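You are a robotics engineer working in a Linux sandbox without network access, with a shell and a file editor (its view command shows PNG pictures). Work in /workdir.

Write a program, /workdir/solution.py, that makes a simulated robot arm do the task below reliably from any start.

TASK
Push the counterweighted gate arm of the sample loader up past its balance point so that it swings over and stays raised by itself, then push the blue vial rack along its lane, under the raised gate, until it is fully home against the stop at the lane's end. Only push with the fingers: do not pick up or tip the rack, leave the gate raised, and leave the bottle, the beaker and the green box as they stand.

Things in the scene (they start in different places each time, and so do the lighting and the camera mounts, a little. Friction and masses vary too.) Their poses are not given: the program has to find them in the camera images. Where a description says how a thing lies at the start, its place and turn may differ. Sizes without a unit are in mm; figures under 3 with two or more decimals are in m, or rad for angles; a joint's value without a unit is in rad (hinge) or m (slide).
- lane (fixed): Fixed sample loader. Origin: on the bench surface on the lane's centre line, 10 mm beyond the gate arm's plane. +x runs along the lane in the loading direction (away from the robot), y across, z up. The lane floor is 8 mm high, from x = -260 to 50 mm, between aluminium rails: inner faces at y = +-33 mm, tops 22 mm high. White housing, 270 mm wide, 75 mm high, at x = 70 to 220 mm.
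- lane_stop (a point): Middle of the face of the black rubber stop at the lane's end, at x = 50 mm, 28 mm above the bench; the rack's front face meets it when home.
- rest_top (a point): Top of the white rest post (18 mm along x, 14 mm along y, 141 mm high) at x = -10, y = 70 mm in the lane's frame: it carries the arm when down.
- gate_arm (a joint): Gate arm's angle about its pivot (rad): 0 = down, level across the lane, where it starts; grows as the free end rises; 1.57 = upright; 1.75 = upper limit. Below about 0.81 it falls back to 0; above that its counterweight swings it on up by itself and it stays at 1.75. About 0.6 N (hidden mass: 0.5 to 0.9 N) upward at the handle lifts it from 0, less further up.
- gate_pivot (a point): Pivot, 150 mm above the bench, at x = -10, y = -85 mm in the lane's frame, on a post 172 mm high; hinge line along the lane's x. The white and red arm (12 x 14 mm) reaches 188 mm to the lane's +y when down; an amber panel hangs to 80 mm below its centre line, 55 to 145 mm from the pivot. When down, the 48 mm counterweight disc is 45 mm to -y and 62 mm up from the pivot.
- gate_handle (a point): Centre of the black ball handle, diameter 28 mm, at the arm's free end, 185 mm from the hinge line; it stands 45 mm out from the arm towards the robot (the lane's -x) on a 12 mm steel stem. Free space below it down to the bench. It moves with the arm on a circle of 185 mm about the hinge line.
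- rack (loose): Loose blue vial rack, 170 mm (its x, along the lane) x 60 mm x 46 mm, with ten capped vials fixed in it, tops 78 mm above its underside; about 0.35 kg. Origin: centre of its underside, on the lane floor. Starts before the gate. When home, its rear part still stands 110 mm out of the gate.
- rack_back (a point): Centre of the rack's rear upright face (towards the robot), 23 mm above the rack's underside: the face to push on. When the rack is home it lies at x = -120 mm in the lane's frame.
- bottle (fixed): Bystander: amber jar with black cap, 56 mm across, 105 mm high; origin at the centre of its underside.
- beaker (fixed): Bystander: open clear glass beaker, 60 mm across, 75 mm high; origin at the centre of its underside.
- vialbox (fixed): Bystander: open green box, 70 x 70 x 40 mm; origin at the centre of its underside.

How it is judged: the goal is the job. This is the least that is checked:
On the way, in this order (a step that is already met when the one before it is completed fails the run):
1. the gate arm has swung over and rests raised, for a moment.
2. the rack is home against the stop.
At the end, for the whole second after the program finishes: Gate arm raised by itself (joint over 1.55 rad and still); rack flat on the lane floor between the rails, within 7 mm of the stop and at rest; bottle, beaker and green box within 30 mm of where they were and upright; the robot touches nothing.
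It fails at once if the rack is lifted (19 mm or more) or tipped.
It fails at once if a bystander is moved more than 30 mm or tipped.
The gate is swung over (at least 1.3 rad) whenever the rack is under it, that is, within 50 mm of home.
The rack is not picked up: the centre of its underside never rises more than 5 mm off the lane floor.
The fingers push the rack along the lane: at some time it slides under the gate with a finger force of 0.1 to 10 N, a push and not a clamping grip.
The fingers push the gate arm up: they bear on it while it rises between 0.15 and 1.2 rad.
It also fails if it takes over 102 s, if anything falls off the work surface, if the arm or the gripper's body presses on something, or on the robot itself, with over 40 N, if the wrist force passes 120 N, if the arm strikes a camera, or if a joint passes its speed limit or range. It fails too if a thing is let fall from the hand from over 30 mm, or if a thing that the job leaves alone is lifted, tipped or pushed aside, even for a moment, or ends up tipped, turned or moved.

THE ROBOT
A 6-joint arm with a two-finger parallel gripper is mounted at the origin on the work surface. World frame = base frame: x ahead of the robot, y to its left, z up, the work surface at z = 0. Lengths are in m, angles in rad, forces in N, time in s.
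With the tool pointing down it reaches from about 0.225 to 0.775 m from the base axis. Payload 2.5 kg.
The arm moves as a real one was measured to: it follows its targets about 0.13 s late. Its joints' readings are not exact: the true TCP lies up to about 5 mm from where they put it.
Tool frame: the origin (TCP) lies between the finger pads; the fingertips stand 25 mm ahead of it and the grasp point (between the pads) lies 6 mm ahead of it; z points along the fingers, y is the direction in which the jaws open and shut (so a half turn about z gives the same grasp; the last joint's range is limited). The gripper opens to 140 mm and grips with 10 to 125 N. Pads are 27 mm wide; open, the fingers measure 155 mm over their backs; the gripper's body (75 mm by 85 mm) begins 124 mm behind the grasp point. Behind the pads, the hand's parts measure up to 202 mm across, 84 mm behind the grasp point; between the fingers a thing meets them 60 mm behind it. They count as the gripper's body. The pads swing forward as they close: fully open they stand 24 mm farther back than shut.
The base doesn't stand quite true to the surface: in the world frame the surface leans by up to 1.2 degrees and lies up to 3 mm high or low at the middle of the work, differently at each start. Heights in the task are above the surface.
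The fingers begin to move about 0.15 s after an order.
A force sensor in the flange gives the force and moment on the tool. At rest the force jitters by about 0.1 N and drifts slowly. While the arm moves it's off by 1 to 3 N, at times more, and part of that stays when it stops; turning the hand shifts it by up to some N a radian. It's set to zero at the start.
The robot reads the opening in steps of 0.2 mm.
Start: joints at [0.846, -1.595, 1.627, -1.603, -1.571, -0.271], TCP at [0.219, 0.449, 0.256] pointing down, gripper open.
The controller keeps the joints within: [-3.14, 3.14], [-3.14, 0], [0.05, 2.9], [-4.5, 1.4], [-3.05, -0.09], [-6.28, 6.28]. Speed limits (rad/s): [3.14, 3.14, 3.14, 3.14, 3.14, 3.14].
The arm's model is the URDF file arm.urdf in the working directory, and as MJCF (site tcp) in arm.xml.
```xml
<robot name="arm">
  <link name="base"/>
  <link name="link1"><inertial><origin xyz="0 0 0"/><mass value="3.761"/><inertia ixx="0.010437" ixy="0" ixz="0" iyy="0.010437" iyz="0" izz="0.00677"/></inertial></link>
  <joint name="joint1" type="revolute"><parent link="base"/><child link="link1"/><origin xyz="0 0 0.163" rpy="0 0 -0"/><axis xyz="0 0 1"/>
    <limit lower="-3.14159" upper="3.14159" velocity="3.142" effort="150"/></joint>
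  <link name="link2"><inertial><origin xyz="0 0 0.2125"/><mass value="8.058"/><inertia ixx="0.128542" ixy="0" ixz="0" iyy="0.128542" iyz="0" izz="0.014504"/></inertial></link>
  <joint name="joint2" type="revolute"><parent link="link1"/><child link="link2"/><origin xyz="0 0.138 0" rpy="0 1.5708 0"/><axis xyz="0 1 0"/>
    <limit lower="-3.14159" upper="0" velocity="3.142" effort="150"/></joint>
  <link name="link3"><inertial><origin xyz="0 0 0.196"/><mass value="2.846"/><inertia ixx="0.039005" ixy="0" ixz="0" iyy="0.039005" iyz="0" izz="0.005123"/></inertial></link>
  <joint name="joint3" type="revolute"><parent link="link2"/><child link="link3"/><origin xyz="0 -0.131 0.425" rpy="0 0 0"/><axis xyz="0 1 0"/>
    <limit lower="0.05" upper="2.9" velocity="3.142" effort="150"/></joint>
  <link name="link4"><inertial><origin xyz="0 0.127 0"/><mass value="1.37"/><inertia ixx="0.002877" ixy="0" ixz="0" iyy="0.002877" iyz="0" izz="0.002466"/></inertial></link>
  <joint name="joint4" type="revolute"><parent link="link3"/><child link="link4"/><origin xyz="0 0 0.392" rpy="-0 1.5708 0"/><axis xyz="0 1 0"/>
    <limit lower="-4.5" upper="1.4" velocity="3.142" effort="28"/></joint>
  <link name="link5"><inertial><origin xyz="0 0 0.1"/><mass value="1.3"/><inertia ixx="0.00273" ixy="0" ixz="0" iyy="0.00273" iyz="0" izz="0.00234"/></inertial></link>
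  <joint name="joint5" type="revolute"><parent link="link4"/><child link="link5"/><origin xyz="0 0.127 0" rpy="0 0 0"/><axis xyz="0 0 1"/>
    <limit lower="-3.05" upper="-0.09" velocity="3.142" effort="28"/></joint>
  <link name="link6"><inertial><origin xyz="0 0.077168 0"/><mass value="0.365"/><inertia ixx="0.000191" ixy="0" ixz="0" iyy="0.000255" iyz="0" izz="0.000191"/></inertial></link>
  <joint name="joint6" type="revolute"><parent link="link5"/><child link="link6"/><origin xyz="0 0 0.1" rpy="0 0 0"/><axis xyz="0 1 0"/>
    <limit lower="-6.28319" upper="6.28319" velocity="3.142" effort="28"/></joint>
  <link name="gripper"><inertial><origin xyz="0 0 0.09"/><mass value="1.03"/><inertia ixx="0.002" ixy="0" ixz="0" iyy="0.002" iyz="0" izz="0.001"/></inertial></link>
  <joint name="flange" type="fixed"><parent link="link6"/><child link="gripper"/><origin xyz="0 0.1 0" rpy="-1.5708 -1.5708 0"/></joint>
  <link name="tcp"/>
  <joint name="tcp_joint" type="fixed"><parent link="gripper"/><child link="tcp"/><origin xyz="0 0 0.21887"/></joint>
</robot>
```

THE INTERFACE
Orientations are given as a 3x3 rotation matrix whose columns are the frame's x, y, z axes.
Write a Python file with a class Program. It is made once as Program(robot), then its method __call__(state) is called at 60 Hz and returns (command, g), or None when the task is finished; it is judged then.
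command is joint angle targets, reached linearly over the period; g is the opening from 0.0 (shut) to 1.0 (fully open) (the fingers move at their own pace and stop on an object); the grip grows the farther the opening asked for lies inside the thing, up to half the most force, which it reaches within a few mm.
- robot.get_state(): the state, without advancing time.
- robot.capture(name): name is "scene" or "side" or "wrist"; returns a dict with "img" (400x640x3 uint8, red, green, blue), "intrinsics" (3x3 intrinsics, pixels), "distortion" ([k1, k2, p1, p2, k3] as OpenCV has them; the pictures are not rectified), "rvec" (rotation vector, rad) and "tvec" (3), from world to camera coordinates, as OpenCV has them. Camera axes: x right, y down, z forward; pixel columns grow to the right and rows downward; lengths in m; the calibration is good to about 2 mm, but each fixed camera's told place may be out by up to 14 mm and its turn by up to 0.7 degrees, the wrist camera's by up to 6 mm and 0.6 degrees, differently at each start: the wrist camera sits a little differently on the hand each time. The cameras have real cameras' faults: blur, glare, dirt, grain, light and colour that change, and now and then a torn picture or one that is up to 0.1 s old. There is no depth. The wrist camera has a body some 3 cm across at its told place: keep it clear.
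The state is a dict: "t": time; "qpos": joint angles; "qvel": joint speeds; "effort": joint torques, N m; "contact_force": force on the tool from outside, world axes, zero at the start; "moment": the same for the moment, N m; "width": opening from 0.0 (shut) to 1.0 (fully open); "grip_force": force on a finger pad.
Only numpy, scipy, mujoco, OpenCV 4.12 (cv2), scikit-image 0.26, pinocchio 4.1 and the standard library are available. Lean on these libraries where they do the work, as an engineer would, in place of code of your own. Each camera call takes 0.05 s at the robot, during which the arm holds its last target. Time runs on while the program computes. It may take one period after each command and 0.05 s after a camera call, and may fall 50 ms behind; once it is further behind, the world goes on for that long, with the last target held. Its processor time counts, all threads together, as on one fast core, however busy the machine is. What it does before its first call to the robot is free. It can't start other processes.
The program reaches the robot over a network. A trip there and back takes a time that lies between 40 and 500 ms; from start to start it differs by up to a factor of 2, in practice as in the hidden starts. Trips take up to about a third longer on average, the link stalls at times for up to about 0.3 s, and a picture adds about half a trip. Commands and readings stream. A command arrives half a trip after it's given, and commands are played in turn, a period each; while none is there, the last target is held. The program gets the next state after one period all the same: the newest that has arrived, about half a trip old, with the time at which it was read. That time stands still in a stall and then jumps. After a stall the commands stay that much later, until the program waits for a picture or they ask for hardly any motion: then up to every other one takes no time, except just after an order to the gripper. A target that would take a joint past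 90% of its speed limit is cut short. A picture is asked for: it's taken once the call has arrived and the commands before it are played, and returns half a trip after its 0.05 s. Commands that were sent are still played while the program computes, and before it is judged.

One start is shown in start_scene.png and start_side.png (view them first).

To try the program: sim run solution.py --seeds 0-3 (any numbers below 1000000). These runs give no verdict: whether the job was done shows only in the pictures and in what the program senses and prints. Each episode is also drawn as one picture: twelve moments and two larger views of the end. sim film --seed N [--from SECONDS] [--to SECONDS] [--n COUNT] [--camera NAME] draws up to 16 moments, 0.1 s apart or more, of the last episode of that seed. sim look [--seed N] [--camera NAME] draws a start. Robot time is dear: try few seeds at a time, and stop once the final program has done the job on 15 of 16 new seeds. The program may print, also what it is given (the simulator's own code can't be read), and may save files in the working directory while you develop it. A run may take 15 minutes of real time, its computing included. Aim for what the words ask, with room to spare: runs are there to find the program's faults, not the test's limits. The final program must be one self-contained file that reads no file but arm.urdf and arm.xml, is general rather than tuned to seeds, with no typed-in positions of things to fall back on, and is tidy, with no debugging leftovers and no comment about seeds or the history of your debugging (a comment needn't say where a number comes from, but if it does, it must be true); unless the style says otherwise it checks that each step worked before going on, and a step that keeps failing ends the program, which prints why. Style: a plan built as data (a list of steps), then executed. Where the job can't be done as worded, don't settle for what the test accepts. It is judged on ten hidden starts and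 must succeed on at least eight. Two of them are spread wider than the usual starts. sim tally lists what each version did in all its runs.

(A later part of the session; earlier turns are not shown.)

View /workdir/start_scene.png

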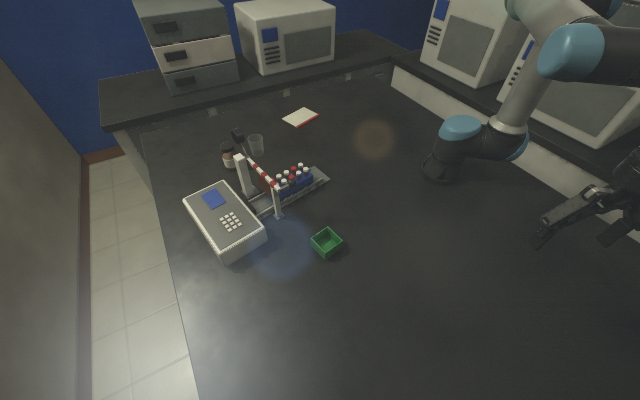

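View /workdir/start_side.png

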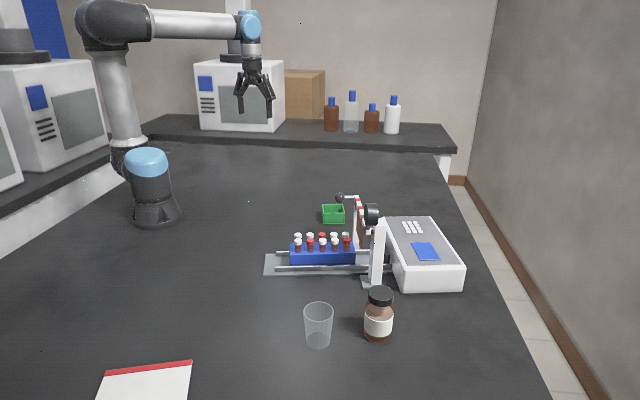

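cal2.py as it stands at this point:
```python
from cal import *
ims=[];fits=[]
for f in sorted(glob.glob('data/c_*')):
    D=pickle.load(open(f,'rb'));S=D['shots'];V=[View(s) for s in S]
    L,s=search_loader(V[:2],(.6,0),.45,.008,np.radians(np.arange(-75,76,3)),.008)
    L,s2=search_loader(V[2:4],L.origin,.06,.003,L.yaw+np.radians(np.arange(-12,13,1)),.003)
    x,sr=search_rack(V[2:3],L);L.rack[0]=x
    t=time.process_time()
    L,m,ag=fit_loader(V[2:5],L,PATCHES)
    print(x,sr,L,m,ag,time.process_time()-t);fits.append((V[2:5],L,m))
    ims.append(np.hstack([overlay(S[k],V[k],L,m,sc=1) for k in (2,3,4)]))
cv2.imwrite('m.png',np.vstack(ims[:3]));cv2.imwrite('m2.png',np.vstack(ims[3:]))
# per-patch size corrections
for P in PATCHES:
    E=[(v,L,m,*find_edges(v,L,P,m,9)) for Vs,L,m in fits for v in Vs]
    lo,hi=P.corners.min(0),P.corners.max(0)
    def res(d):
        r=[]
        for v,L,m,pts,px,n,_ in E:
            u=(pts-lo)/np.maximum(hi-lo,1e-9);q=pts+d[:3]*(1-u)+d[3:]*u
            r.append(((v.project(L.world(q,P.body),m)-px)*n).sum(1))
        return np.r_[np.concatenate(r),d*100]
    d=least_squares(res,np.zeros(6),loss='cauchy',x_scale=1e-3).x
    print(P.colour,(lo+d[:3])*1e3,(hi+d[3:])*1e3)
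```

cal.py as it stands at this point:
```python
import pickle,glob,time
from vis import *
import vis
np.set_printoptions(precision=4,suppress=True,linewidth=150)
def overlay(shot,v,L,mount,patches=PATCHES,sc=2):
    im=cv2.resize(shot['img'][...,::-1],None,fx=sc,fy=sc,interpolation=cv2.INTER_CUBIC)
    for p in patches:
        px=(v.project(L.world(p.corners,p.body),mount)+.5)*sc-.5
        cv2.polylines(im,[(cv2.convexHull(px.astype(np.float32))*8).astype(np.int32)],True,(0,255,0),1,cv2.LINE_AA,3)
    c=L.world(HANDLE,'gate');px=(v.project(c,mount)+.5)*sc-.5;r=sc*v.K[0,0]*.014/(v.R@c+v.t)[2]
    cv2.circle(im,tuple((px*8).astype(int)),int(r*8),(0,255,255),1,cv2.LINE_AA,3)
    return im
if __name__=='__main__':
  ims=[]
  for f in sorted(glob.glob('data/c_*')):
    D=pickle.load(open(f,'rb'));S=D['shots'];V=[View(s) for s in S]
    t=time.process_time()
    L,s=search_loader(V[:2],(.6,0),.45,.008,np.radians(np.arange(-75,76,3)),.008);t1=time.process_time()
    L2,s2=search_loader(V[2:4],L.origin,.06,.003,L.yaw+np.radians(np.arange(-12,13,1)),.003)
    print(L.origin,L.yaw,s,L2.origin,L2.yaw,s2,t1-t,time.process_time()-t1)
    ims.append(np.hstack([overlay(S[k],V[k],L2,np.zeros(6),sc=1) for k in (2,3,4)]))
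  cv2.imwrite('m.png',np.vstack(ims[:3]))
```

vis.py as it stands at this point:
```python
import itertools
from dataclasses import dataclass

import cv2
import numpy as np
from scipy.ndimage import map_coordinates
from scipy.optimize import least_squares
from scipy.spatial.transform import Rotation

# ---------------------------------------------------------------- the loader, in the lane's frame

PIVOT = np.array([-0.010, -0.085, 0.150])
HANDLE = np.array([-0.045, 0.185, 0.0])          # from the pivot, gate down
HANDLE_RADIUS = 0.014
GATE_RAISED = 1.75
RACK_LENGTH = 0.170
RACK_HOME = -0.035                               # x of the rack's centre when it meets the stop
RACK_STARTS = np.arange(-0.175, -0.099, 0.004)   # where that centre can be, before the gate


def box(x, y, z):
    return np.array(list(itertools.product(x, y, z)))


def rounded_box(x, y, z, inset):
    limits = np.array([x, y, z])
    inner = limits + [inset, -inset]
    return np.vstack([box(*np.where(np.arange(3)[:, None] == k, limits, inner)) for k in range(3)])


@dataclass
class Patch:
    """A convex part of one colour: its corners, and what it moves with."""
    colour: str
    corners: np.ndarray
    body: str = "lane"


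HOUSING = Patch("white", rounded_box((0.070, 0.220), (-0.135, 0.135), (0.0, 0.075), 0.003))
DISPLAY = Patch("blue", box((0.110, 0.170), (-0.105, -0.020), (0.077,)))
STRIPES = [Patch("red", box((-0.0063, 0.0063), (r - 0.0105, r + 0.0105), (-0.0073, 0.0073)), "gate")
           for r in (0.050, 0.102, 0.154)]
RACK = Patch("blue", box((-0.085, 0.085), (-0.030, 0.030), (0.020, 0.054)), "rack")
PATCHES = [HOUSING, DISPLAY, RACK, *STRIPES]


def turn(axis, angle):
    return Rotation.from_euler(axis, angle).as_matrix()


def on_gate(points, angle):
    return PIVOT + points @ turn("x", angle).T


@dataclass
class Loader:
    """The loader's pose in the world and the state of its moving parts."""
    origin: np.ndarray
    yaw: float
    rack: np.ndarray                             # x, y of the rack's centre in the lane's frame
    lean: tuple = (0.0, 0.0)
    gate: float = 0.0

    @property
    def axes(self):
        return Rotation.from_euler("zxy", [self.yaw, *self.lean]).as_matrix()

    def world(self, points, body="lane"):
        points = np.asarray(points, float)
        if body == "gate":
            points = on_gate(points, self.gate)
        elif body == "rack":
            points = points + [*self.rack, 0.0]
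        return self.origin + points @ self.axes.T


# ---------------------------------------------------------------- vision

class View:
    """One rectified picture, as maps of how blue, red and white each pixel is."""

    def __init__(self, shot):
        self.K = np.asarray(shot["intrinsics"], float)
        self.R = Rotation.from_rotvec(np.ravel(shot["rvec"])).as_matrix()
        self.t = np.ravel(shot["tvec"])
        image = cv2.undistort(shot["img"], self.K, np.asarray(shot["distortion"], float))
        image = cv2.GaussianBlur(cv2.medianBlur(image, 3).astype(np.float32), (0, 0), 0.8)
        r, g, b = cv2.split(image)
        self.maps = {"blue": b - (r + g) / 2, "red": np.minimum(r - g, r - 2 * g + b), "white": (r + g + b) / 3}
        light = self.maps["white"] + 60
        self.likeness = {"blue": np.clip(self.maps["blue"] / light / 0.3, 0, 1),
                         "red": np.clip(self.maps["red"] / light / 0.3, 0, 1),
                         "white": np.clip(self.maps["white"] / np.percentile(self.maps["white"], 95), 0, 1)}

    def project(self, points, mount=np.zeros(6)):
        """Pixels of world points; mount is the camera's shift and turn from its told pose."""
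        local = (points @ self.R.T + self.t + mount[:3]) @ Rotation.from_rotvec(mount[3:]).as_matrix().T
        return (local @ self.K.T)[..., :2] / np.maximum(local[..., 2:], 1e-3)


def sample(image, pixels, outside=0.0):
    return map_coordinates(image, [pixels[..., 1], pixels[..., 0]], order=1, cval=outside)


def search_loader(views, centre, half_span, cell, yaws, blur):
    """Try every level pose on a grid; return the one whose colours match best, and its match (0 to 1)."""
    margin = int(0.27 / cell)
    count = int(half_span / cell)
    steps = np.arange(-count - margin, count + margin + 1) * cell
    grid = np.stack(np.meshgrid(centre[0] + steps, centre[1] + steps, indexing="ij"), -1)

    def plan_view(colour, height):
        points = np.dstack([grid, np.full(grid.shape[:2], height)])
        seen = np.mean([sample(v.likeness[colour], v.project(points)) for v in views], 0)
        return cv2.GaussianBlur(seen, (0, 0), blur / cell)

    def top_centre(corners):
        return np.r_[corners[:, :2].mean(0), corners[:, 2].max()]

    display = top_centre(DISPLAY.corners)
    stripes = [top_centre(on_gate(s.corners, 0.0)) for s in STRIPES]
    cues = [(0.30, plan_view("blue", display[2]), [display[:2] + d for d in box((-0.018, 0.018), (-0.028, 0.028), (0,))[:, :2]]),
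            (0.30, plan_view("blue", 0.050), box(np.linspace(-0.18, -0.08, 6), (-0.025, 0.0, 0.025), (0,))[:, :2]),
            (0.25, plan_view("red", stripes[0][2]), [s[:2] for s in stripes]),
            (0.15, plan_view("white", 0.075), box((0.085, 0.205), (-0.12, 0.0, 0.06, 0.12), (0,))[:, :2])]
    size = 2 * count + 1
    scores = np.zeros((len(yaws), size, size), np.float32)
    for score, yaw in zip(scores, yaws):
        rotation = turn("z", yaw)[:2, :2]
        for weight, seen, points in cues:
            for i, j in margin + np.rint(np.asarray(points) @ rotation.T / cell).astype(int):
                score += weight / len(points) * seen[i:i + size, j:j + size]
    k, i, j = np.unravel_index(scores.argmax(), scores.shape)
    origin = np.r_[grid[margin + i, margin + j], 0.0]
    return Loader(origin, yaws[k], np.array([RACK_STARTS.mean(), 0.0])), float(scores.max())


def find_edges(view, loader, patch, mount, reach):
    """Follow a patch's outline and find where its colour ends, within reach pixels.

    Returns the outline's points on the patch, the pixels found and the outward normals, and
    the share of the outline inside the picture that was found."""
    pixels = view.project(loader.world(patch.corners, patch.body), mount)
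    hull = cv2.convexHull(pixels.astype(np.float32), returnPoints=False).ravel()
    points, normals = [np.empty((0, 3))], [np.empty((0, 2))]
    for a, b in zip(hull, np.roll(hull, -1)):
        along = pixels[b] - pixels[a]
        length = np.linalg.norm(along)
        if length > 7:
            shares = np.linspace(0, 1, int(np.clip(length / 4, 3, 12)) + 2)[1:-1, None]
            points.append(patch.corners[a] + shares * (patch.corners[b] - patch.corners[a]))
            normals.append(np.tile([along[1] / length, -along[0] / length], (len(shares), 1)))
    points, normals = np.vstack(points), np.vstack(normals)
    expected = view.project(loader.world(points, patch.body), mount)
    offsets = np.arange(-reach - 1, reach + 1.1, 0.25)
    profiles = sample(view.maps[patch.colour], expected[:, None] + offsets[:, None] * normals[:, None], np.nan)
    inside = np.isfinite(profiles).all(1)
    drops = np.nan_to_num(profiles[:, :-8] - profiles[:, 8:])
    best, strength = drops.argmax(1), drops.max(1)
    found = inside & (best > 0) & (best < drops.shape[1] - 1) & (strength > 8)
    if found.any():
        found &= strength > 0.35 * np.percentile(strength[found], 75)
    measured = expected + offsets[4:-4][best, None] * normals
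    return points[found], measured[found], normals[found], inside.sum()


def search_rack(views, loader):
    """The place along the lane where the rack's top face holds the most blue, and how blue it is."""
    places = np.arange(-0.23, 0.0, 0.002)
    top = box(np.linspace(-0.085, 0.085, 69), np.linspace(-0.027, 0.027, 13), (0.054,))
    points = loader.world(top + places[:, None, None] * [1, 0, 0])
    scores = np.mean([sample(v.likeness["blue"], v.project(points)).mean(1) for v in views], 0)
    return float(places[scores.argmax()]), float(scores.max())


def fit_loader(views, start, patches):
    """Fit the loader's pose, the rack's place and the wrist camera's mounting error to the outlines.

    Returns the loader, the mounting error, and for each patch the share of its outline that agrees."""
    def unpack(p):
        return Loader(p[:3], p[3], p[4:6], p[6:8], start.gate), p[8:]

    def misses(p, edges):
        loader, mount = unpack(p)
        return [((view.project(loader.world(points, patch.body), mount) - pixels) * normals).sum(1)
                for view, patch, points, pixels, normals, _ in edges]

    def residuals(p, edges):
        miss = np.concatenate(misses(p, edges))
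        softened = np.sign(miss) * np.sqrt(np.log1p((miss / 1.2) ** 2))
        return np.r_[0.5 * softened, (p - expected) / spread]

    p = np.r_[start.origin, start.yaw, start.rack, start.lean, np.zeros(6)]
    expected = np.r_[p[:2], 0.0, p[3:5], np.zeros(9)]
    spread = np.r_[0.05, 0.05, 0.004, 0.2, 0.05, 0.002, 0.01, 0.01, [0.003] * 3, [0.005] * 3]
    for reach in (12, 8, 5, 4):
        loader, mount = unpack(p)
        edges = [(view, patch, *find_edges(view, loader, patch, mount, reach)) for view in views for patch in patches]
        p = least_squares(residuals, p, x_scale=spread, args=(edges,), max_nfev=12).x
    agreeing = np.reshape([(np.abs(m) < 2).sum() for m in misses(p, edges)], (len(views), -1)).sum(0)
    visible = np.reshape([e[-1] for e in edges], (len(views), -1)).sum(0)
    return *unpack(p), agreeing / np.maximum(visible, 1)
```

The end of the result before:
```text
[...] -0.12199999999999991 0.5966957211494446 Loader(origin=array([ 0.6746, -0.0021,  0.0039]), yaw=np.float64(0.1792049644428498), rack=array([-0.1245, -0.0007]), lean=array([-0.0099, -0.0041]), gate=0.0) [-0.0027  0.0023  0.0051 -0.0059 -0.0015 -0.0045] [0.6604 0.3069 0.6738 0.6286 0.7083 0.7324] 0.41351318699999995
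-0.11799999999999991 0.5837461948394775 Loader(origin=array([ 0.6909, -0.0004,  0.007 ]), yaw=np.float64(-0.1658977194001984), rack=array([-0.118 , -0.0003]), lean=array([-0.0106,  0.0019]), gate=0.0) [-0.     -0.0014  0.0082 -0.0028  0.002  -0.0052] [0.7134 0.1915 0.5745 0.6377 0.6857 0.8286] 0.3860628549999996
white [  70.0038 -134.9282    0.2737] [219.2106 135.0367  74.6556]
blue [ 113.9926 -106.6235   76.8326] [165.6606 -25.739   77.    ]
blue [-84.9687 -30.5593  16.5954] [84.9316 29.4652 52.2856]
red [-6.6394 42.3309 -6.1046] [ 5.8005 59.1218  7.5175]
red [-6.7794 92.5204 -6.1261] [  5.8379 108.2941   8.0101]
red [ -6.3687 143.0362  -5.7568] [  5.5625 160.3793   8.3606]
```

```bash
cd /workdir; python - <<'E'
s=open('vis.py').read()
s=s.replace("box((0.110, 0.170), (-0.105, -0.020), (0.077,))","box((0.115, 0.165), (-0.105, -0.025), (0.077,))")
s=s.replace("(r - 0.0105, r + 0.0105)","(r - 0.009, r + 0.009)").replace("(0.050, 0.102, 0.154)","(0.050, 0.100, 0.150)")
open('vis.py','w').write(s)
E
python cal2.py
```

View /workdir/m2.png

```text
-0.11999999999999991 0.5234996676445007 Loader(origin=array([ 0.6178, -0.1526,  0.0045]), yaw=np.float64(0.0313262053439732), rack=array([-0.1283, -0.0008]), lean=array([-0.006 , -0.0287]), gate=0.0) [-0.0009  0.0031  0.0025 -0.0007 -0.0005 -0.003 ] [0.8038 1.     0.5214 0.7344 0.7121 0.6923] 0.330693581
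-0.12399999999999992 0.5900108814239502 Loader(origin=array([ 0.6401, -0.0231,  0.0042]), yaw=np.float64(-0.09347917795005249), rack=array([-0.1289, -0.0019]), lean=array([ 0.0054, -0.0079]), gate=0.0) [ 0.0014 -0.0028  0.0052  0.0004  0.0012  0.0004] [0.7862 1.     0.6449 0.8462 0.7576 0.8182] 0.32029857900000014
-0.11599999999999991 0.5452808141708374 Loader(origin=array([0.6582, 0.0531, 0.0041]), yaw=np.float64(-0.16993361940258714), rack=array([-0.118 , -0.0007]), lean=array([ 0.0006, -0.0124]), gate=0.0) [ 0.0001  0.0024  0.0041 -0.0032  0.0037  0.0011] [0.6645 0.9767 0.6042 0.746  0.6769 0.7812] 0.33085175200000005
-0.1059999999999999 0.46405479311943054 Loader(origin=array([0.6703, 0.0486, 0.0069]), yaw=np.float64(-0.190002026358884), rack=array([-0.1124, -0.0008]), lean=array([ 0.001 , -0.0094]), gate=0.0) [-0.0012  0.0013  0.0008 -0.0035  0.0012 -0.0001] [0.7722 0.8462 0.5986 0.7576 0.8333 0.8088] 0.3182918370000003
-0.12199999999999991 0.6175279021263123 Loader(origin=array([ 0.6738, -0.0021,  0.0036]), yaw=np.float64(0.1739199248290079), rack=array([-0.1239, -0.0018]), lean=array([-0.0112, -0.001 ]), gate=0.0) [-0.0038  0.0022  0.0045 -0.0063 -0.0004 -0.0047] [0.7044 1.     0.6667 0.7692 0.7576 0.8   ] 0.31855133800000024
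-0.11799999999999991 0.5820161700248718 Loader(origin=array([0.6908, 0.001 , 0.007 ]), yaw=np.float64(-0.17287174005927358), rack=array([-0.1176, -0.0022]), lean=array([-0.0152,  0.0035]), gate=0.0) [-0.0008 -0.0016  0.0089 -0.0031  0.0043 -0.006 ] [0.7595 1.     0.5674 0.7846 0.8462 0.8462] 0.32928747999999963
white [  70.5715 -134.8569   -0.1194] [219.8313 135.1577  74.3023]
blue [ 114.6156 -106.4842   76.7798] [166.2392 -25.8248  77.    ]
blue [-84.9436 -30.6592  16.2646] [84.9223 29.3149 52.2096]
red [-6.2694 41.2189 -6.2591] [ 6.1963 54.1967  7.3232]
red [-6.7024 91.3716 -6.0046] [  5.915  107.1537   7.9954]
red [ -6.5672 141.6415  -5.4699] [  5.4846 159.998    8.2472]
```

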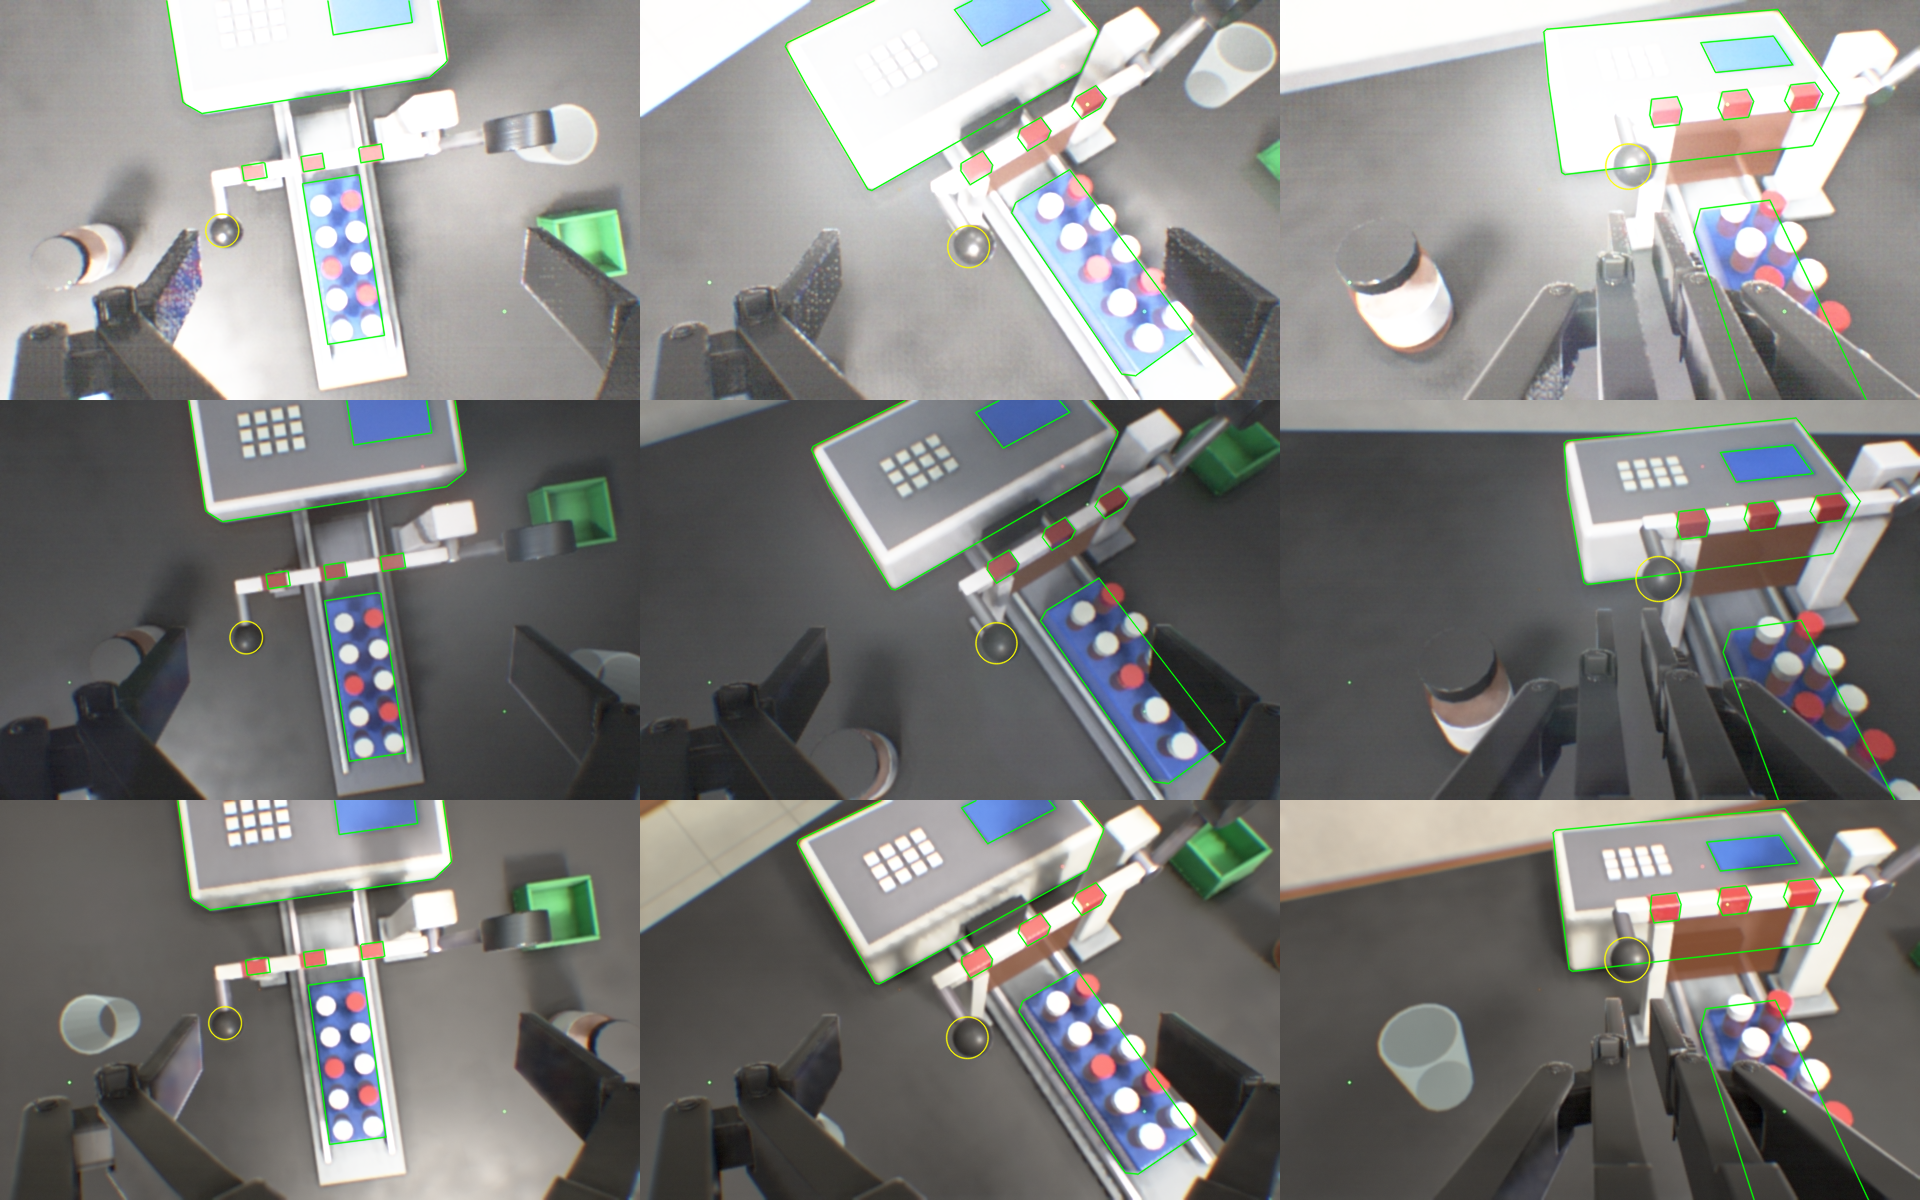

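```bash
cd /workdir; cat > cal3.py <<'E'
from cal import *
from scipy.sparse import lil_matrix
fits=[]
ARM=Patch("white",box((-.006,.006),(0,.188),(-.007,.007)),"gate")
for f in sorted(glob.glob('data/c_*')):
    D=pickle.load(open(f,'rb'));S=D['shots'];V=[View(s) for s in S]
    L,s=search_loader(V[:2],(.6,0),.45,.008,np.radians(np.arange(-75,76,3)),.008)
    L,s2=search_loader(V[2:4],L.origin,.06,.003,L.yaw+np.radians(np.arange(-12,13,1)),.003)
    L.rack[0]=search_rack(V[2:3],L)[0]
    L,m,ag=fit_loader(V[2:5],L,PATCHES)
    E=[];B=[]
    for v in V[2:5]:
        E+=[(v,k,*find_edges(v,L,P,m,5)[:3]) for k,P in enumerate(PATCHES)]
        c=L.world(HANDLE,'gate');px=v.project(c,m);r=v.K[0,0]*.014/(v.R@c+v.t)[2]
        a=np.linspace(0,6.28,60);n=np.c_[np.cos(a),np.sin(a)];d=box(np.arange(-9,9,.5),np.arange(-9,9,.5),(0,))[:,:2]
        w=v.maps['white'];sc=np.minimum(np.abs(sample(w,px+d[:,None]+n*(r+1))-sample(w,px+d[:,None]+n*(r-1.5))),25).mean(1)
        B.append((v,px+d[sc.argmax()]));print(d[sc.argmax()],end=' ')
    print(v.K[0,0],S[2]['distortion'])
    fits.append((np.r_[L.origin,L.yaw,L.rack,L.lean,m],E,B))
spread=np.r_[0.05, 0.05, 0.004, 0.2, 0.05, 0.002, 0.01, 0.01, [0.003] * 3, [0.005] * 3]
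def res(x):
    g=x[:14];r=[g/np.r_[.02,.05,.01,.01,[.005]*10]]
    for i,(p0,E,B) in enumerate(fits):
        p=x[14+14*i:28+14*i];L=Loader(p[:3],p[3],p[4:6],p[6:8]);m=p[8:]
        def pr(v,P,ch=0):
            u=(v.project(P,m)-v.K[:2,2]);return v.K[:2,2]+u*(1+g[0]+ch+g[1]*(u**2).sum(-1,keepdims=True)/490**2)
        for v,k,pts,px,n in E:
            P=PATCHES[k];q=pts.copy()
            if k==1:q[:,:2]+=g[4:6]
            if k>=3:q[:,1]+=g[3+k]
            e=((pr(v,L.world(q,P.body),{'white':0,'red':g[2],'blue':g[3]}[P.colour])-px)*n).sum(1)
            r.append(.5*np.sign(e)*np.sqrt(np.log1p((e/1.2)**2)))
        for v,px in B:
            e=pr(v,L.world(HANDLE,'gate'))-px;r.append(2*np.sign(e)*np.sqrt(np.log1p((e/1.2)**2)))
        r.append((p-np.r_[p0[:2],0,p0[3:5],np.zeros(9)])/spread)
    return np.concatenate(r)
x=np.r_[np.zeros(14),np.concatenate([f[0] for f in fits])]
o=least_squares(res,x,x_scale=np.r_[[.005]*14,np.tile(spread,6)],max_nfev=15);print(o.x[:14]);print(o.x[14:].reshape(6,14))
E
python cal3.py
```

```text
[2.5 1.5] [6. 0.] [ 4.5 -1. ] 490.5 [-0.  0.  0.  0.  0.]
[3.5 1. ] [ 6.  -1.5] [ 6.5 -0.5] 490.5 [-0.  0.  0.  0.  0.]
[2.5 2. ] [ 5. -1.] [ 5.  -0.5] 490.5 [-0.  0.  0.  0.  0.]
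[3.5 2. ] [ 5. -2.] [ 6.5 -1.5] 490.5 [-0.  0.  0.  0.  0.]
[2.5 1. ] [ 5.5 -2. ] [ 6.  -0.5] 490.5 [-0.  0.  0.  0.  0.]
[2. 3.] [ 4.5 -0.5] [ 4.5 -1. ] 490.5 [-0.  0.  0.  0.  0.]
[-0.0064 -0.0161  0.001   0.0003 -0.0007 -0.0004  0.0032  0.0033  0.0037 -0.      0.     -0.      0.      0.    ]
[[ 0.6167 -0.153   0.0047  0.0383 -0.1278  0.0012  0.0013 -0.0279 -0.0009  0.0025 -0.002  -0.0001 -0.0003 -0.0039]
 [ 0.6392 -0.0245  0.0041 -0.0844 -0.1291  0.0007  0.0141 -0.0085  0.002  -0.0031  0.0012  0.0011 -0.0008 -0.0002]
 [ 0.6574  0.0518  0.0044 -0.162  -0.1179  0.0014  0.0081 -0.0146 -0.0003  0.0022 -0.0003 -0.003   0.0034  0.0007]
 [ 0.6706  0.0469  0.0085 -0.1807 -0.1125  0.0017  0.0106 -0.0124 -0.0008  0.0021 -0.0022 -0.0039  0.      0.0003]
 [ 0.6729 -0.0041  0.0032  0.1811 -0.1241  0.0003 -0.0023  0.0006 -0.0037  0.0015  0.     -0.0056 -0.0028 -0.0055]
 [ 0.6898 -0.      0.0075 -0.1654 -0.1174 -0.0003 -0.0065  0.0011 -0.0007 -0.0017  0.0045 -0.0024  0.0027 -0.0053]]
```

```bash
cd /workdir; cat > build.py <<'B'
v=open('vis.py').read()
body=v[v.index('# ---------------------------------------------------------------- the loader'):]
body=body.replace("(0.050, 0.100, 0.150)","(0.053, 0.103, 0.153)").replace("(r - 0.009, r + 0.009)","(r - 0.0095, r + 0.0095)")
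body=body.replace('''RACK_STARTS = np.arange(-0.175, -0.099, 0.004)   # where that centre can be, before the gate
''','''RACK_BEFORE_GATE = -0.125                        # middle of the stretch of lane before the gate
''').replace("RACK_STARTS.mean()","RACK_BEFORE_GATE")
body=body.replace('''    def project(self, points, mount=np.zeros(6)):
        """Pixels of world points; mount is the camera's shift and turn from its told pose."""
        local = (points @ self.R.T + self.t + mount[:3]) @ Rotation.from_rotvec(mount[3:]).as_matrix().T
        return (local @ self.K.T)[..., :2] / np.maximum(local[..., 2:], 1e-3)
''','''    def project(self, points, mount=AS_TOLD):
        """Pixels of world points; mount is the camera's shift, turn and zoom from its told calibration."""
        local = (points @ self.R.T + self.t + mount[:3]) @ Rotation.from_rotvec(mount[3:6]).as_matrix().T
        focal = np.diag(self.K)[:2] * (1 + mount[6])
        return self.K[:2, 2] + focal * local[..., :2] / np.maximum(local[..., 2:], 1e-3)
''').replace('''class View:''','''AS_TOLD = np.zeros(7)


class View:''').replace("start.lean, np.zeros(6)]","start.lean, AS_TOLD]").replace("p[3:5], np.zeros(9)]","p[3:5], np.zeros(3), AS_TOLD]").replace("[0.005] * 3]","[0.005] * 3, 0.007]")
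body=body.replace("def fit_loader(views, start, patches):","def fit_loader(views, start):").replace("for patch in patches]","for patch in PATCHES]")
body=body.replace('''    cues = [(0.30, plan_view("blue", display[2]), [display[:2] + d for d in box((-0.018, 0.018), (-0.028, 0.028), (0,))[:, :2]]),
            (0.30, plan_view("blue", 0.050), box(np.linspace(-0.18, -0.08, 6), (-0.025, 0.0, 0.025), (0,))[:, :2]),
            (0.25, plan_view("red", stripes[0][2]), [s[:2] for s in stripes]),
            (0.15, plan_view("white", 0.075), box((0.085, 0.205), (-0.12, 0.0, 0.06, 0.12), (0,))[:, :2])]
''','''    cues = [(0.30, "blue", display + box((-0.018, 0.018), (-0.028, 0.028), (0.0,))),
            (0.30, "blue", box(RACK_BEFORE_GATE + np.linspace(-0.05, 0.05, 6), (-0.025, 0.0, 0.025), (0.050,))),
            (0.25, "red", np.array(stripes)),
            (0.15, "white", box((0.085, 0.205), (-0.12, 0.0, 0.06, 0.12), (0.075,)))]
''').replace('''    for score, yaw in zip(scores, yaws):
        rotation = turn("z", yaw)[:2, :2]
        for weight, seen, points in cues:
            for i, j in margin + np.rint(np.asarray(points) @ rotation.T / cell).astype(int):
''','''    for weight, colour, points in cues:
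        seen = plan_view(colour, points[0, 2])
        for score, yaw in zip(scores, yaws):
            for i, j, _ in margin + np.rint(points @ turn("z", yaw).T / cell).astype(int):
''')
body=body.replace('''    Returns the outline's points on the patch, the pixels found and the outward normals, and
    the share of the outline inside the picture that was found."""''','''    Returns the outline's points where an edge was found, the edge's pixels and outward normals,
    and how many of the points tried lie inside the picture."""''')
head='''"""Swing the sample loader's gate up, then push the vial rack home.

The fixed cameras find the loader roughly; wrist views then fit a model of it. The nearly shut
fingers lift the gate's ball handle from below and push the rack until they feel the stop. The
job is the list of steps in build_plan(); Program executes it and checks each step by sight.
"""
import itertools
from dataclasses import dataclass
from typing import Callable

import cv2
import mujoco
import numpy as np
from scipy.ndimage import map_coordinates
from scipy.optimize import least_squares
from scipy.spatial.transform import Rotation, Slerp

'''
tail='''

def search_gate(view, loader, mount):
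    """The gate angle at which its stripes are redder than the gaps between them, and by how much."""
    angles = np.arange(0.0, 1.86, 0.01)
    stripes = np.vstack([s.corners.mean(0) + box((-0.006,), (-0.005, 0.005), (-0.005, 0.0, 0.005)) for s in STRIPES])

    def redness(points):
        placed = loader.world([on_gate(points, angle) for angle in angles])
        return sample(view.likeness["red"], view.project(placed, mount)).mean(1)

    scores = redness(stripes) - redness(stripes - [0.0, 0.025, 0.0])
    return float(angles[scores.argmax()]), float(scores.max())


# ---------------------------------------------------------------- the arm

RATE = 60
JOINT_LIMITS = np.array([[-3.14, -3.14, 0.05, -4.5, -3.05, -6.28], [3.14, 0.0, 2.9, 1.4, -0.09, 6.28]])
FINGERTIP = 0.025                                # ahead of the TCP
PAD_HALF_WIDTH = 0.0135
OPEN, NEARLY_SHUT = 1.0, 0.07


class StepFailed(Exception):
    """A step did not do what it should; the message says why."""


class Arm:
    """Kinematics, the newest readings, and the targets that are sent to the robot."""

    def __init__(self, robot):
        self.model = mujoco.MjModel.from_xml_path("arm.xml")
        self.data = mujoco.MjData(self.model)
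        self.site = self.model.site("tcp").id
        self.state = robot.get_state()
        self.target = np.array(self.state["qpos"], float)
        self.opening = OPEN
        self.trail = []

    def pose(self, q):
        self.data.qpos[:] = q
        mujoco.mj_kinematics(self.model, self.data)
        mujoco.mj_comPos(self.model, self.data)
        return self.data.site_xpos[self.site].copy(), self.data.site_xmat[self.site].reshape(3, 3).copy()

    def solve(self, position, rotation, q):
        jacobian = np.zeros((6, 6))
        for _ in range(100):
            at, facing = self.pose(q)
            error = np.r_[position - at, Rotation.from_matrix(rotation @ facing.T).as_rotvec()]
            if np.abs(error).max() < 1e-5:
                return q
            mujoco.mj_jacSite(self.model, self.data, jacobian[:3], jacobian[3:], self.site)
            change = np.linalg.solve(jacobian.T @ jacobian + 1e-5 * np.eye(6), jacobian.T @ error)
            q = np.clip(q + change * min(1.0, 0.2 / np.abs(change).max()), *(JOINT_LIMITS + [[0.02], [-0.02]]))
        raise StepFailed(f"the arm cannot reach {position.round(3)}")

    @property
    def force(self):
        return np.array(self.state["contact_force"], float)

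    def play(self, targets, force_limit):
        """Send the targets, one a period, and come to rest; give up if the hand runs into something."""
        unloaded = self.force
        for _ in itertools.chain(self.send(targets), self.settle()):
            load = np.linalg.norm(self.force - unloaded)
            if load > force_limit:
                raise StepFailed(f"the hand met {load:.0f} N where its way should be free")
            yield

    def send(self, targets):
        for self.target in targets:
            self.trail.append(self.target)
            yield

    def settle(self):
        """Hold the target until the readings show the arm standing there."""
        still = 0
        for _ in range(3 * RATE):
            there = np.abs(self.state["qpos"] - self.target).max() < 0.005
            still = still + 1 if there and np.abs(self.state["qvel"]).max() < 0.01 else 0
            if still > 6:
                return
            yield
        raise StepFailed("the arm did not come to rest at its target")

    def retrace(self):
        """Go back the way the arm came since the trail was last cleared."""
        for self.target in reversed(self.trail):
            yield
        yield from self.settle()


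def smooth_shares(duration):
    """Minimum-jerk progress from 0 to 1, one value a period."""
    u = np.linspace(0, 1, int(duration * RATE) + 1)[1:]
    return u ** 3 * (10 - 15 * u + 6 * u ** 2)


# ---------------------------------------------------------------- hand poses, in the lane's frame

@dataclass
class Pose:
    position: np.ndarray
    rotation: np.ndarray
    body: str = "lane"

    def shifted(self, x=0.0, z=0.0):
        return Pose(self.position + [x, 0.0, z], self.rotation, self.body)

    def world(self, loader):
        return loader.world(self.position, self.body), loader.axes @ self.rotation


def hand(pitch, twist=0.0):
    """Fingers down, swung forward by pitch, side by side across the lane, camera ahead; then twisted about z."""
    return turn("z", twist) @ turn("y", -pitch) @ np.diag([1.0, -1.0, -1.0])


def under_handle(angle):
    """The sloping fingers' upper edges carry the ball, and roll part of the way with the gate."""
    rotation = turn("x", 0.6 * angle) @ hand(np.pi / 4)
    overhang = 0.022
    ball_in_tool = np.array([PAD_HALF_WIDTH + HANDLE_RADIUS, 0.0, FINGERTIP - overhang])
    return Pose(on_gate(HANDLE, angle) - rotation @ ball_in_tool, rotation)


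def behind_rack(rack_x, body):
    """The fingertips' front corners touch the rack's back, at the height of the stop."""
    rotation = hand(0.25)
    contact = np.array([rack_x - RACK_LENGTH / 2, 0.0, 0.029])
    return Pose(contact - rotation @ [PAD_HALF_WIDTH, 0.0, FINGERTIP], rotation, body)


# ---------------------------------------------------------------- actions

@dataclass
class Jaws:
    opening: float

    def run(self, job):
        job.arm.opening = self.opening
        for _ in range(4 * RATE):
            if abs(job.arm.state["width"] - self.opening) < 0.02:
                return
            yield
        raise StepFailed("the fingers did not reach their opening")


@dataclass
class Travel:
    """Move through free space, in joint space."""
    goal: Pose
    joint_speed: float = 0.6

    def run(self, job):
        start = job.arm.target
        change = job.arm.solve(*self.goal.world(job.loader), start) - start
        shares = smooth_shares(max(0.8, np.abs(change).max() / self.joint_speed))
        yield from job.arm.play(start + shares[:, None] * change, force_limit=30.0)


@dataclass
class Move:
    """Move the TCP along straight lines through the poses, at a mean speed in m/s."""
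    poses: list
    speed: float = 0.15
    force_limit: float = 20.0

    def run(self, job):
        arm = job.arm
        positions, rotations = zip(arm.pose(arm.target), *(pose.world(job.loader) for pose in self.poses))
        positions, rotations = np.array(positions), Rotation.from_matrix(rotations)
        turns = (rotations[1:] * rotations[:-1].inv()).magnitude()
        lengths = np.maximum(np.linalg.norm(np.diff(positions, axis=0), axis=1), 0.25 * turns + 1e-6)
        marks = np.r_[0.0, np.cumsum(lengths)] / lengths.sum()
        shares = np.minimum(smooth_shares(max(0.6, lengths.sum() / self.speed)), marks[-1])
        path = np.column_stack([np.interp(shares, marks, axis) for axis in positions.T])
        targets = [arm.target]
        for position, rotation in zip(path, Slerp(marks, rotations)(shares).as_matrix()):
            targets.append(arm.solve(position, rotation, targets[-1]))
        yield from arm.play(targets[1:], self.force_limit)


@dataclass
class FeelForStop:
    """Creep along the lane until the resistance rises; slowly, because the readings come late."""
    reach: float
    speed: float = 0.0025
    resistance: float = 5.0

    def run(self, job):
        arm, ahead = job.arm, job.loader.axes[:, 0]
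        start, rotation = arm.pose(arm.target)
        unloaded = arm.force
        distances = np.arange(0.0, self.reach, self.speed / RATE)
        for _ in arm.send(arm.solve(start + d * ahead, rotation, arm.target) for d in distances):
            if (unloaded - arm.force) @ ahead > self.resistance:
                return
            yield
        raise StepFailed("the stop was not felt")


@dataclass
class Photograph:
    camera: str

    def run(self, job):
        for _ in range(RATE // 5):               # a picture may be slightly old
            yield
        job.views.append(View(job.robot.capture(self.camera)))


# ---------------------------------------------------------------- checks

def find_roughly(job):
    loader, match = search_loader(job.views[-2:], (0.6, 0.0), 0.45, 0.008, np.radians(np.arange(-75, 76, 3)), 0.008)
    if match < 0.25:
        raise StepFailed(f"the fixed cameras do not show the loader (match {match:.2f})")
    job.loader = loader
    return f"near {loader.origin[:2].round(3)}, match {match:.2f}"


def find_closely(job):
    yaws = job.loader.yaw + np.radians(np.arange(-15, 16))
    loader, match = search_loader(job.views[-1:], job.loader.origin, 0.07, 0.003, yaws, 0.003)
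    if match < 0.35:
        raise StepFailed(f"the wrist camera does not show the loader (match {match:.2f})")
    loader.rack[0] = search_rack(job.views[-1], loader)
    job.loader = loader
    return f"at {loader.origin[:2].round(3)}, match {match:.2f}"


def fit_checked(views, start):
    loader, mount, agreement = fit_loader(views, start)
    if agreement.mean() < 0.5 or agreement[PATCHES.index(RACK)] < 0.3:
        raise StepFailed(f"the loader's outlines do not fit the pictures (agreement {agreement.round(2)})")
    return loader, mount, agreement.mean()


def measure(job):
    job.loader, job.mount, agreement = fit_checked(job.views[-3:], job.loader)
    return (f"origin {job.loader.origin.round(4)}, yaw {job.loader.yaw:.3f}, "
            f"rack at x = {job.loader.rack[0]:.3f}, agreement {agreement:.2f}")


def check_gate(job):
    angle, contrast = search_gate(job.views[-1], job.loader, job.mount)
    if contrast < 0.2:
        raise StepFailed("the gate's stripes are not seen")
    if angle < 1.6:
        raise StepFailed(f"the gate stands at {angle:.2f} rad")
    job.loader.gate = GATE_RAISED
    return f"gate at {angle:.2f} rad, contrast {contrast:.2f}"


def check_rack(job):
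    gate = check_gate(job)
    job.loader.rack[0] = search_rack(job.views[-1], job.loader)
    seen, _, agreement = fit_checked(job.views[-1:], job.loader)
    job.loader.rack[0] = seen.rack[0]
    gap = RACK_HOME - seen.rack[0]
    if abs(gap) > 0.004:
        raise StepFailed(f"the rack is {1000 * gap:.0f} mm from the stop")
    return f"gap {1000 * gap:.1f} mm, agreement {agreement:.2f}; {gate}"


# ---------------------------------------------------------------- the plan

@dataclass
class Step:
    name: str
    actions: list
    check: Callable                              # returns what it saw, or raises StepFailed
    attempts: int = 3


def build_plan():
    overview = Pose(np.array([-0.12, 0.01, 0.38]), hand(0.55))
    from_right = Pose(np.array([-0.11, -0.09, 0.34]), hand(0.55, twist=0.5))
    from_left = Pose(np.array([-0.11, 0.11, 0.32]), hand(0.55, twist=-0.5))
    below_handle = under_handle(0.0).shifted(z=-0.010)
    gate_arc = [under_handle(angle) for angle in np.linspace(0.0, 1.15, 24)]
    at_rack, at_home = behind_rack(0.0, "rack"), behind_rack(RACK_HOME, "lane")
    inspect = [Move([overview]), Jaws(OPEN), Photograph("wrist")]
    return [
        Step("find the loader", [Photograph("scene"), Photograph("side")], find_roughly),
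        Step("look at it from above", [Travel(overview), Photograph("wrist")], find_closely),
        Step("measure it", [Move([overview]), Photograph("wrist"),
                            Move([from_right]), Photograph("wrist"),
                            Move([from_left]), Photograph("wrist")], measure),
        Step("swing the gate up", [Jaws(NEARLY_SHUT),
                                   Move([below_handle.shifted(x=-0.05, z=0.08)]),
                                   Move([below_handle.shifted(x=-0.05)], speed=0.08),
                                   Move([below_handle], speed=0.05, force_limit=10.0),
                                   Move(gate_arc, speed=0.05, force_limit=12.0),
                                   Move([gate_arc[-1].shifted(x=-0.05)], speed=0.06),
                                   *inspect], check_gate),
        Step("push the rack home", [Jaws(NEARLY_SHUT),
                                    Move([at_rack.shifted(x=-0.022, z=0.10)]),
                                    Move([at_rack.shifted(x=-0.022)], speed=0.06, force_limit=10.0),
                                    Move([at_home.shifted(x=-0.012)], speed=0.025, force_limit=12.0),
                                    FeelForStop(reach=0.028),
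                                    Move([at_home.shifted(x=-0.03)], speed=0.04, force_limit=np.inf),
                                    Move([at_home.shifted(x=-0.03, z=0.10)], speed=0.10),
                                    *inspect], check_rack),
    ]


class Program:
    def __init__(self, robot):
        self.robot = robot
        self.arm = Arm(robot)
        self.loader = None
        self.mount = AS_TOLD
        self.views = []
        self.periods = self.execute(build_plan())

    def __call__(self, state):
        self.arm.state = state
        for _ in self.periods:
            return self.arm.target, self.arm.opening
        return None

    def execute(self, plan):
        for step in plan:
            for _ in range(step.attempts):
                try:
                    finding = yield from self.attempt(step)
                except StepFailed as failure:
                    reason = failure
                    self.report(f"{step.name}: failed, {reason}")
                else:
                    self.report(f"{step.name}: done, {finding}")
                    break
            else:
                self.report(f"giving up: could not {step.name}, {reason}")
                return

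    def attempt(self, step):
        self.arm.trail.clear()
        try:
            for action in step.actions:
                yield from action.run(self)
        except StepFailed:
            yield from self.arm.retrace()
            raise
        try:
            return step.check(self)
        except StepFailed as doubt:              # one bad picture should not make the arm do the step again
            self.report(f"{step.name}: looking again, {doubt}")
            self.views.pop()
            yield from step.actions[-1].run(self)
            return step.check(self)

    def report(self, message):
        print(f"{self.arm.state['t']:5.1f} s  {message}")
'''
body=body.replace('''def search_rack(views, loader):
    """The place along the lane where the rack's top face holds the most blue, and how blue it is."""''','''def search_rack(view, loader):
    """The place along the lane where the rack's top face holds the most blue."""''').replace('''    scores = np.mean([sample(v.likeness["blue"], v.project(points)).mean(1) for v in views], 0)
    return float(places[scores.argmax()]), float(scores.max())''','''    return places[sample(view.likeness["blue"], view.project(points)).mean(1).argmax()]''')
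open('solution.py','w').write(head+body+tail)
B
python build.py
cat > wrap.txt <<'E'


import pickle
_P=Program
class _R:
    def __init__(s,r): s.r=r;s.shots=[]
    def get_state(s): return s.r.get_state()
    def capture(s,n):
        c=s.r.capture(n);s.shots.append(c);return c
class Program(_P):
    def __init__(s,r):
        super().__init__(_R(r));s.log=[]
    def __call__(s,st):
        o=super().__call__(st)
        s.log.append(np.r_[st['t'],st['qpos'],st['contact_force'],s.arm.target,st['width'],st['grip_force']])
        if o is None:
            n='data/r_%.3f_%.3f.pkl'%tuple(s.loader.origin[:2]);print(n,s.loader,s.mount.round(4))
            pickle.dump(dict(shots=s.robot.shots,log=np.array(s.log),L=vars(s.loader),m=s.mount),open(n,'wb'))
        return o
E
cat > reach.py <<'E'
from solution import *
np.set_printoptions(precision=2,suppress=True,linewidth=150)
q0=np.array([0.846, -1.595, 1.627, -1.603, -1.571, -0.271])
class R:
    def get_state(s):return dict(qpos=q0,t=0,contact_force=np.zeros(3),qvel=np.zeros(6),width=1)
for o,yaw in [((.66,0),0),((.6,0),0),((.54,0),0),((.5,0),0),((.8,0),0),((.6,.2),-.4),((.6,-.25),.4),((.58,.1),.55),((.58,-.1),-.55),((.75,-.25),.3),((.75,.25),-.3)]:
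    P=Program(R());P.loader=Loader(np.r_[o,0.],yaw,np.array([-.14,0]));Q=[]
    try:
        for st in build_plan():
            for a in st.actions:
                if isinstance(a,(Move,Travel)):
                    for _ in a.run(P):P.arm.state['qpos']=P.arm.target;Q.append(P.arm.target)
    except StepFailed as e:print(st.name,e)
    Q=np.array(Q);print(o,yaw,len(Q)/60,Q.min(0),Q.max(0),np.abs(np.diff(Q,axis=0)).max()*60)
E
python reach.py
```

```text
(0.66, 0) 0 27.266666666666666 [-0.84 -2.03  1.63 -3.27 -1.89 -1.15] [ 0.85 -1.49  2.52 -1.6  -0.6   0.56] 1.9509919796924469
(0.6, 0) 0 27.383333333333333 [-1.01 -2.26  1.63 -3.26 -1.9  -1.27] [ 0.85 -1.6   2.66 -1.6  -0.58  0.58] 2.14974039467436
(0.54, 0) 0 27.566666666666666 [-1.25 -2.53  1.63 -3.21 -1.91 -1.44] [ 0.85 -1.6   2.78 -1.11 -0.58  0.61] 2.4752682103769255
(0.5, 0) 0 27.75 [-1.48 -2.86  1.63 -3.11 -1.92 -1.58] [ 0.85 -1.6   2.85 -0.75 -0.61  0.64] 2.8292654751471167
(0.8, 0) 0 27.116666666666667 [-0.6  -1.63  1.42 -3.21 -1.87 -0.97] [ 0.85 -1.21  2.18 -1.6  -0.69  0.53] 1.7433306790462133
(0.6, 0.2) -0.4 27.033333333333335 [ 0.03 -2.    1.17 -3.04 -2.25 -0.27] [ 0.85 -1.21  2.35 -1.54 -1.53  1.51] 2.009233387963114
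(0.6, -0.25) 0.4 28.516666666666666 [-1.26 -2.    0.95 -2.29 -1.57 -2.03] [ 0.85 -1.16  2.34 -0.9  -0.77 -0.27] 1.9132784439053152
(0.58, 0.1) 0.55 27.6 [-0.86 -2.33  1.54 -2.83 -1.57 -1.73] [ 0.85 -1.6   2.72 -1.15 -0.64 -0.06] 2.0073353446007935
(0.58, -0.1) -0.55 27.083333333333332 [-0.87 -2.35  1.63 -3.15 -2.09 -0.73] [ 0.85 -1.45  2.55 -1.6  -0.86  1.12] 2.2789862778712724
(0.75, -0.25) 0.3 28.1 [-1.02 -1.64  0.64 -2.76 -1.57 -1.73] [ 0.85 -0.93  2.18 -1.19 -0.62 -0.27] 1.5808279888115395
(0.75, 0.25) -0.3 26.75 [ 0.06 -1.6   0.7  -3.08 -2.16 -0.27] [ 0.85 -0.91  2.05 -1.49 -1.48  1.32] 2.218077269308827
```

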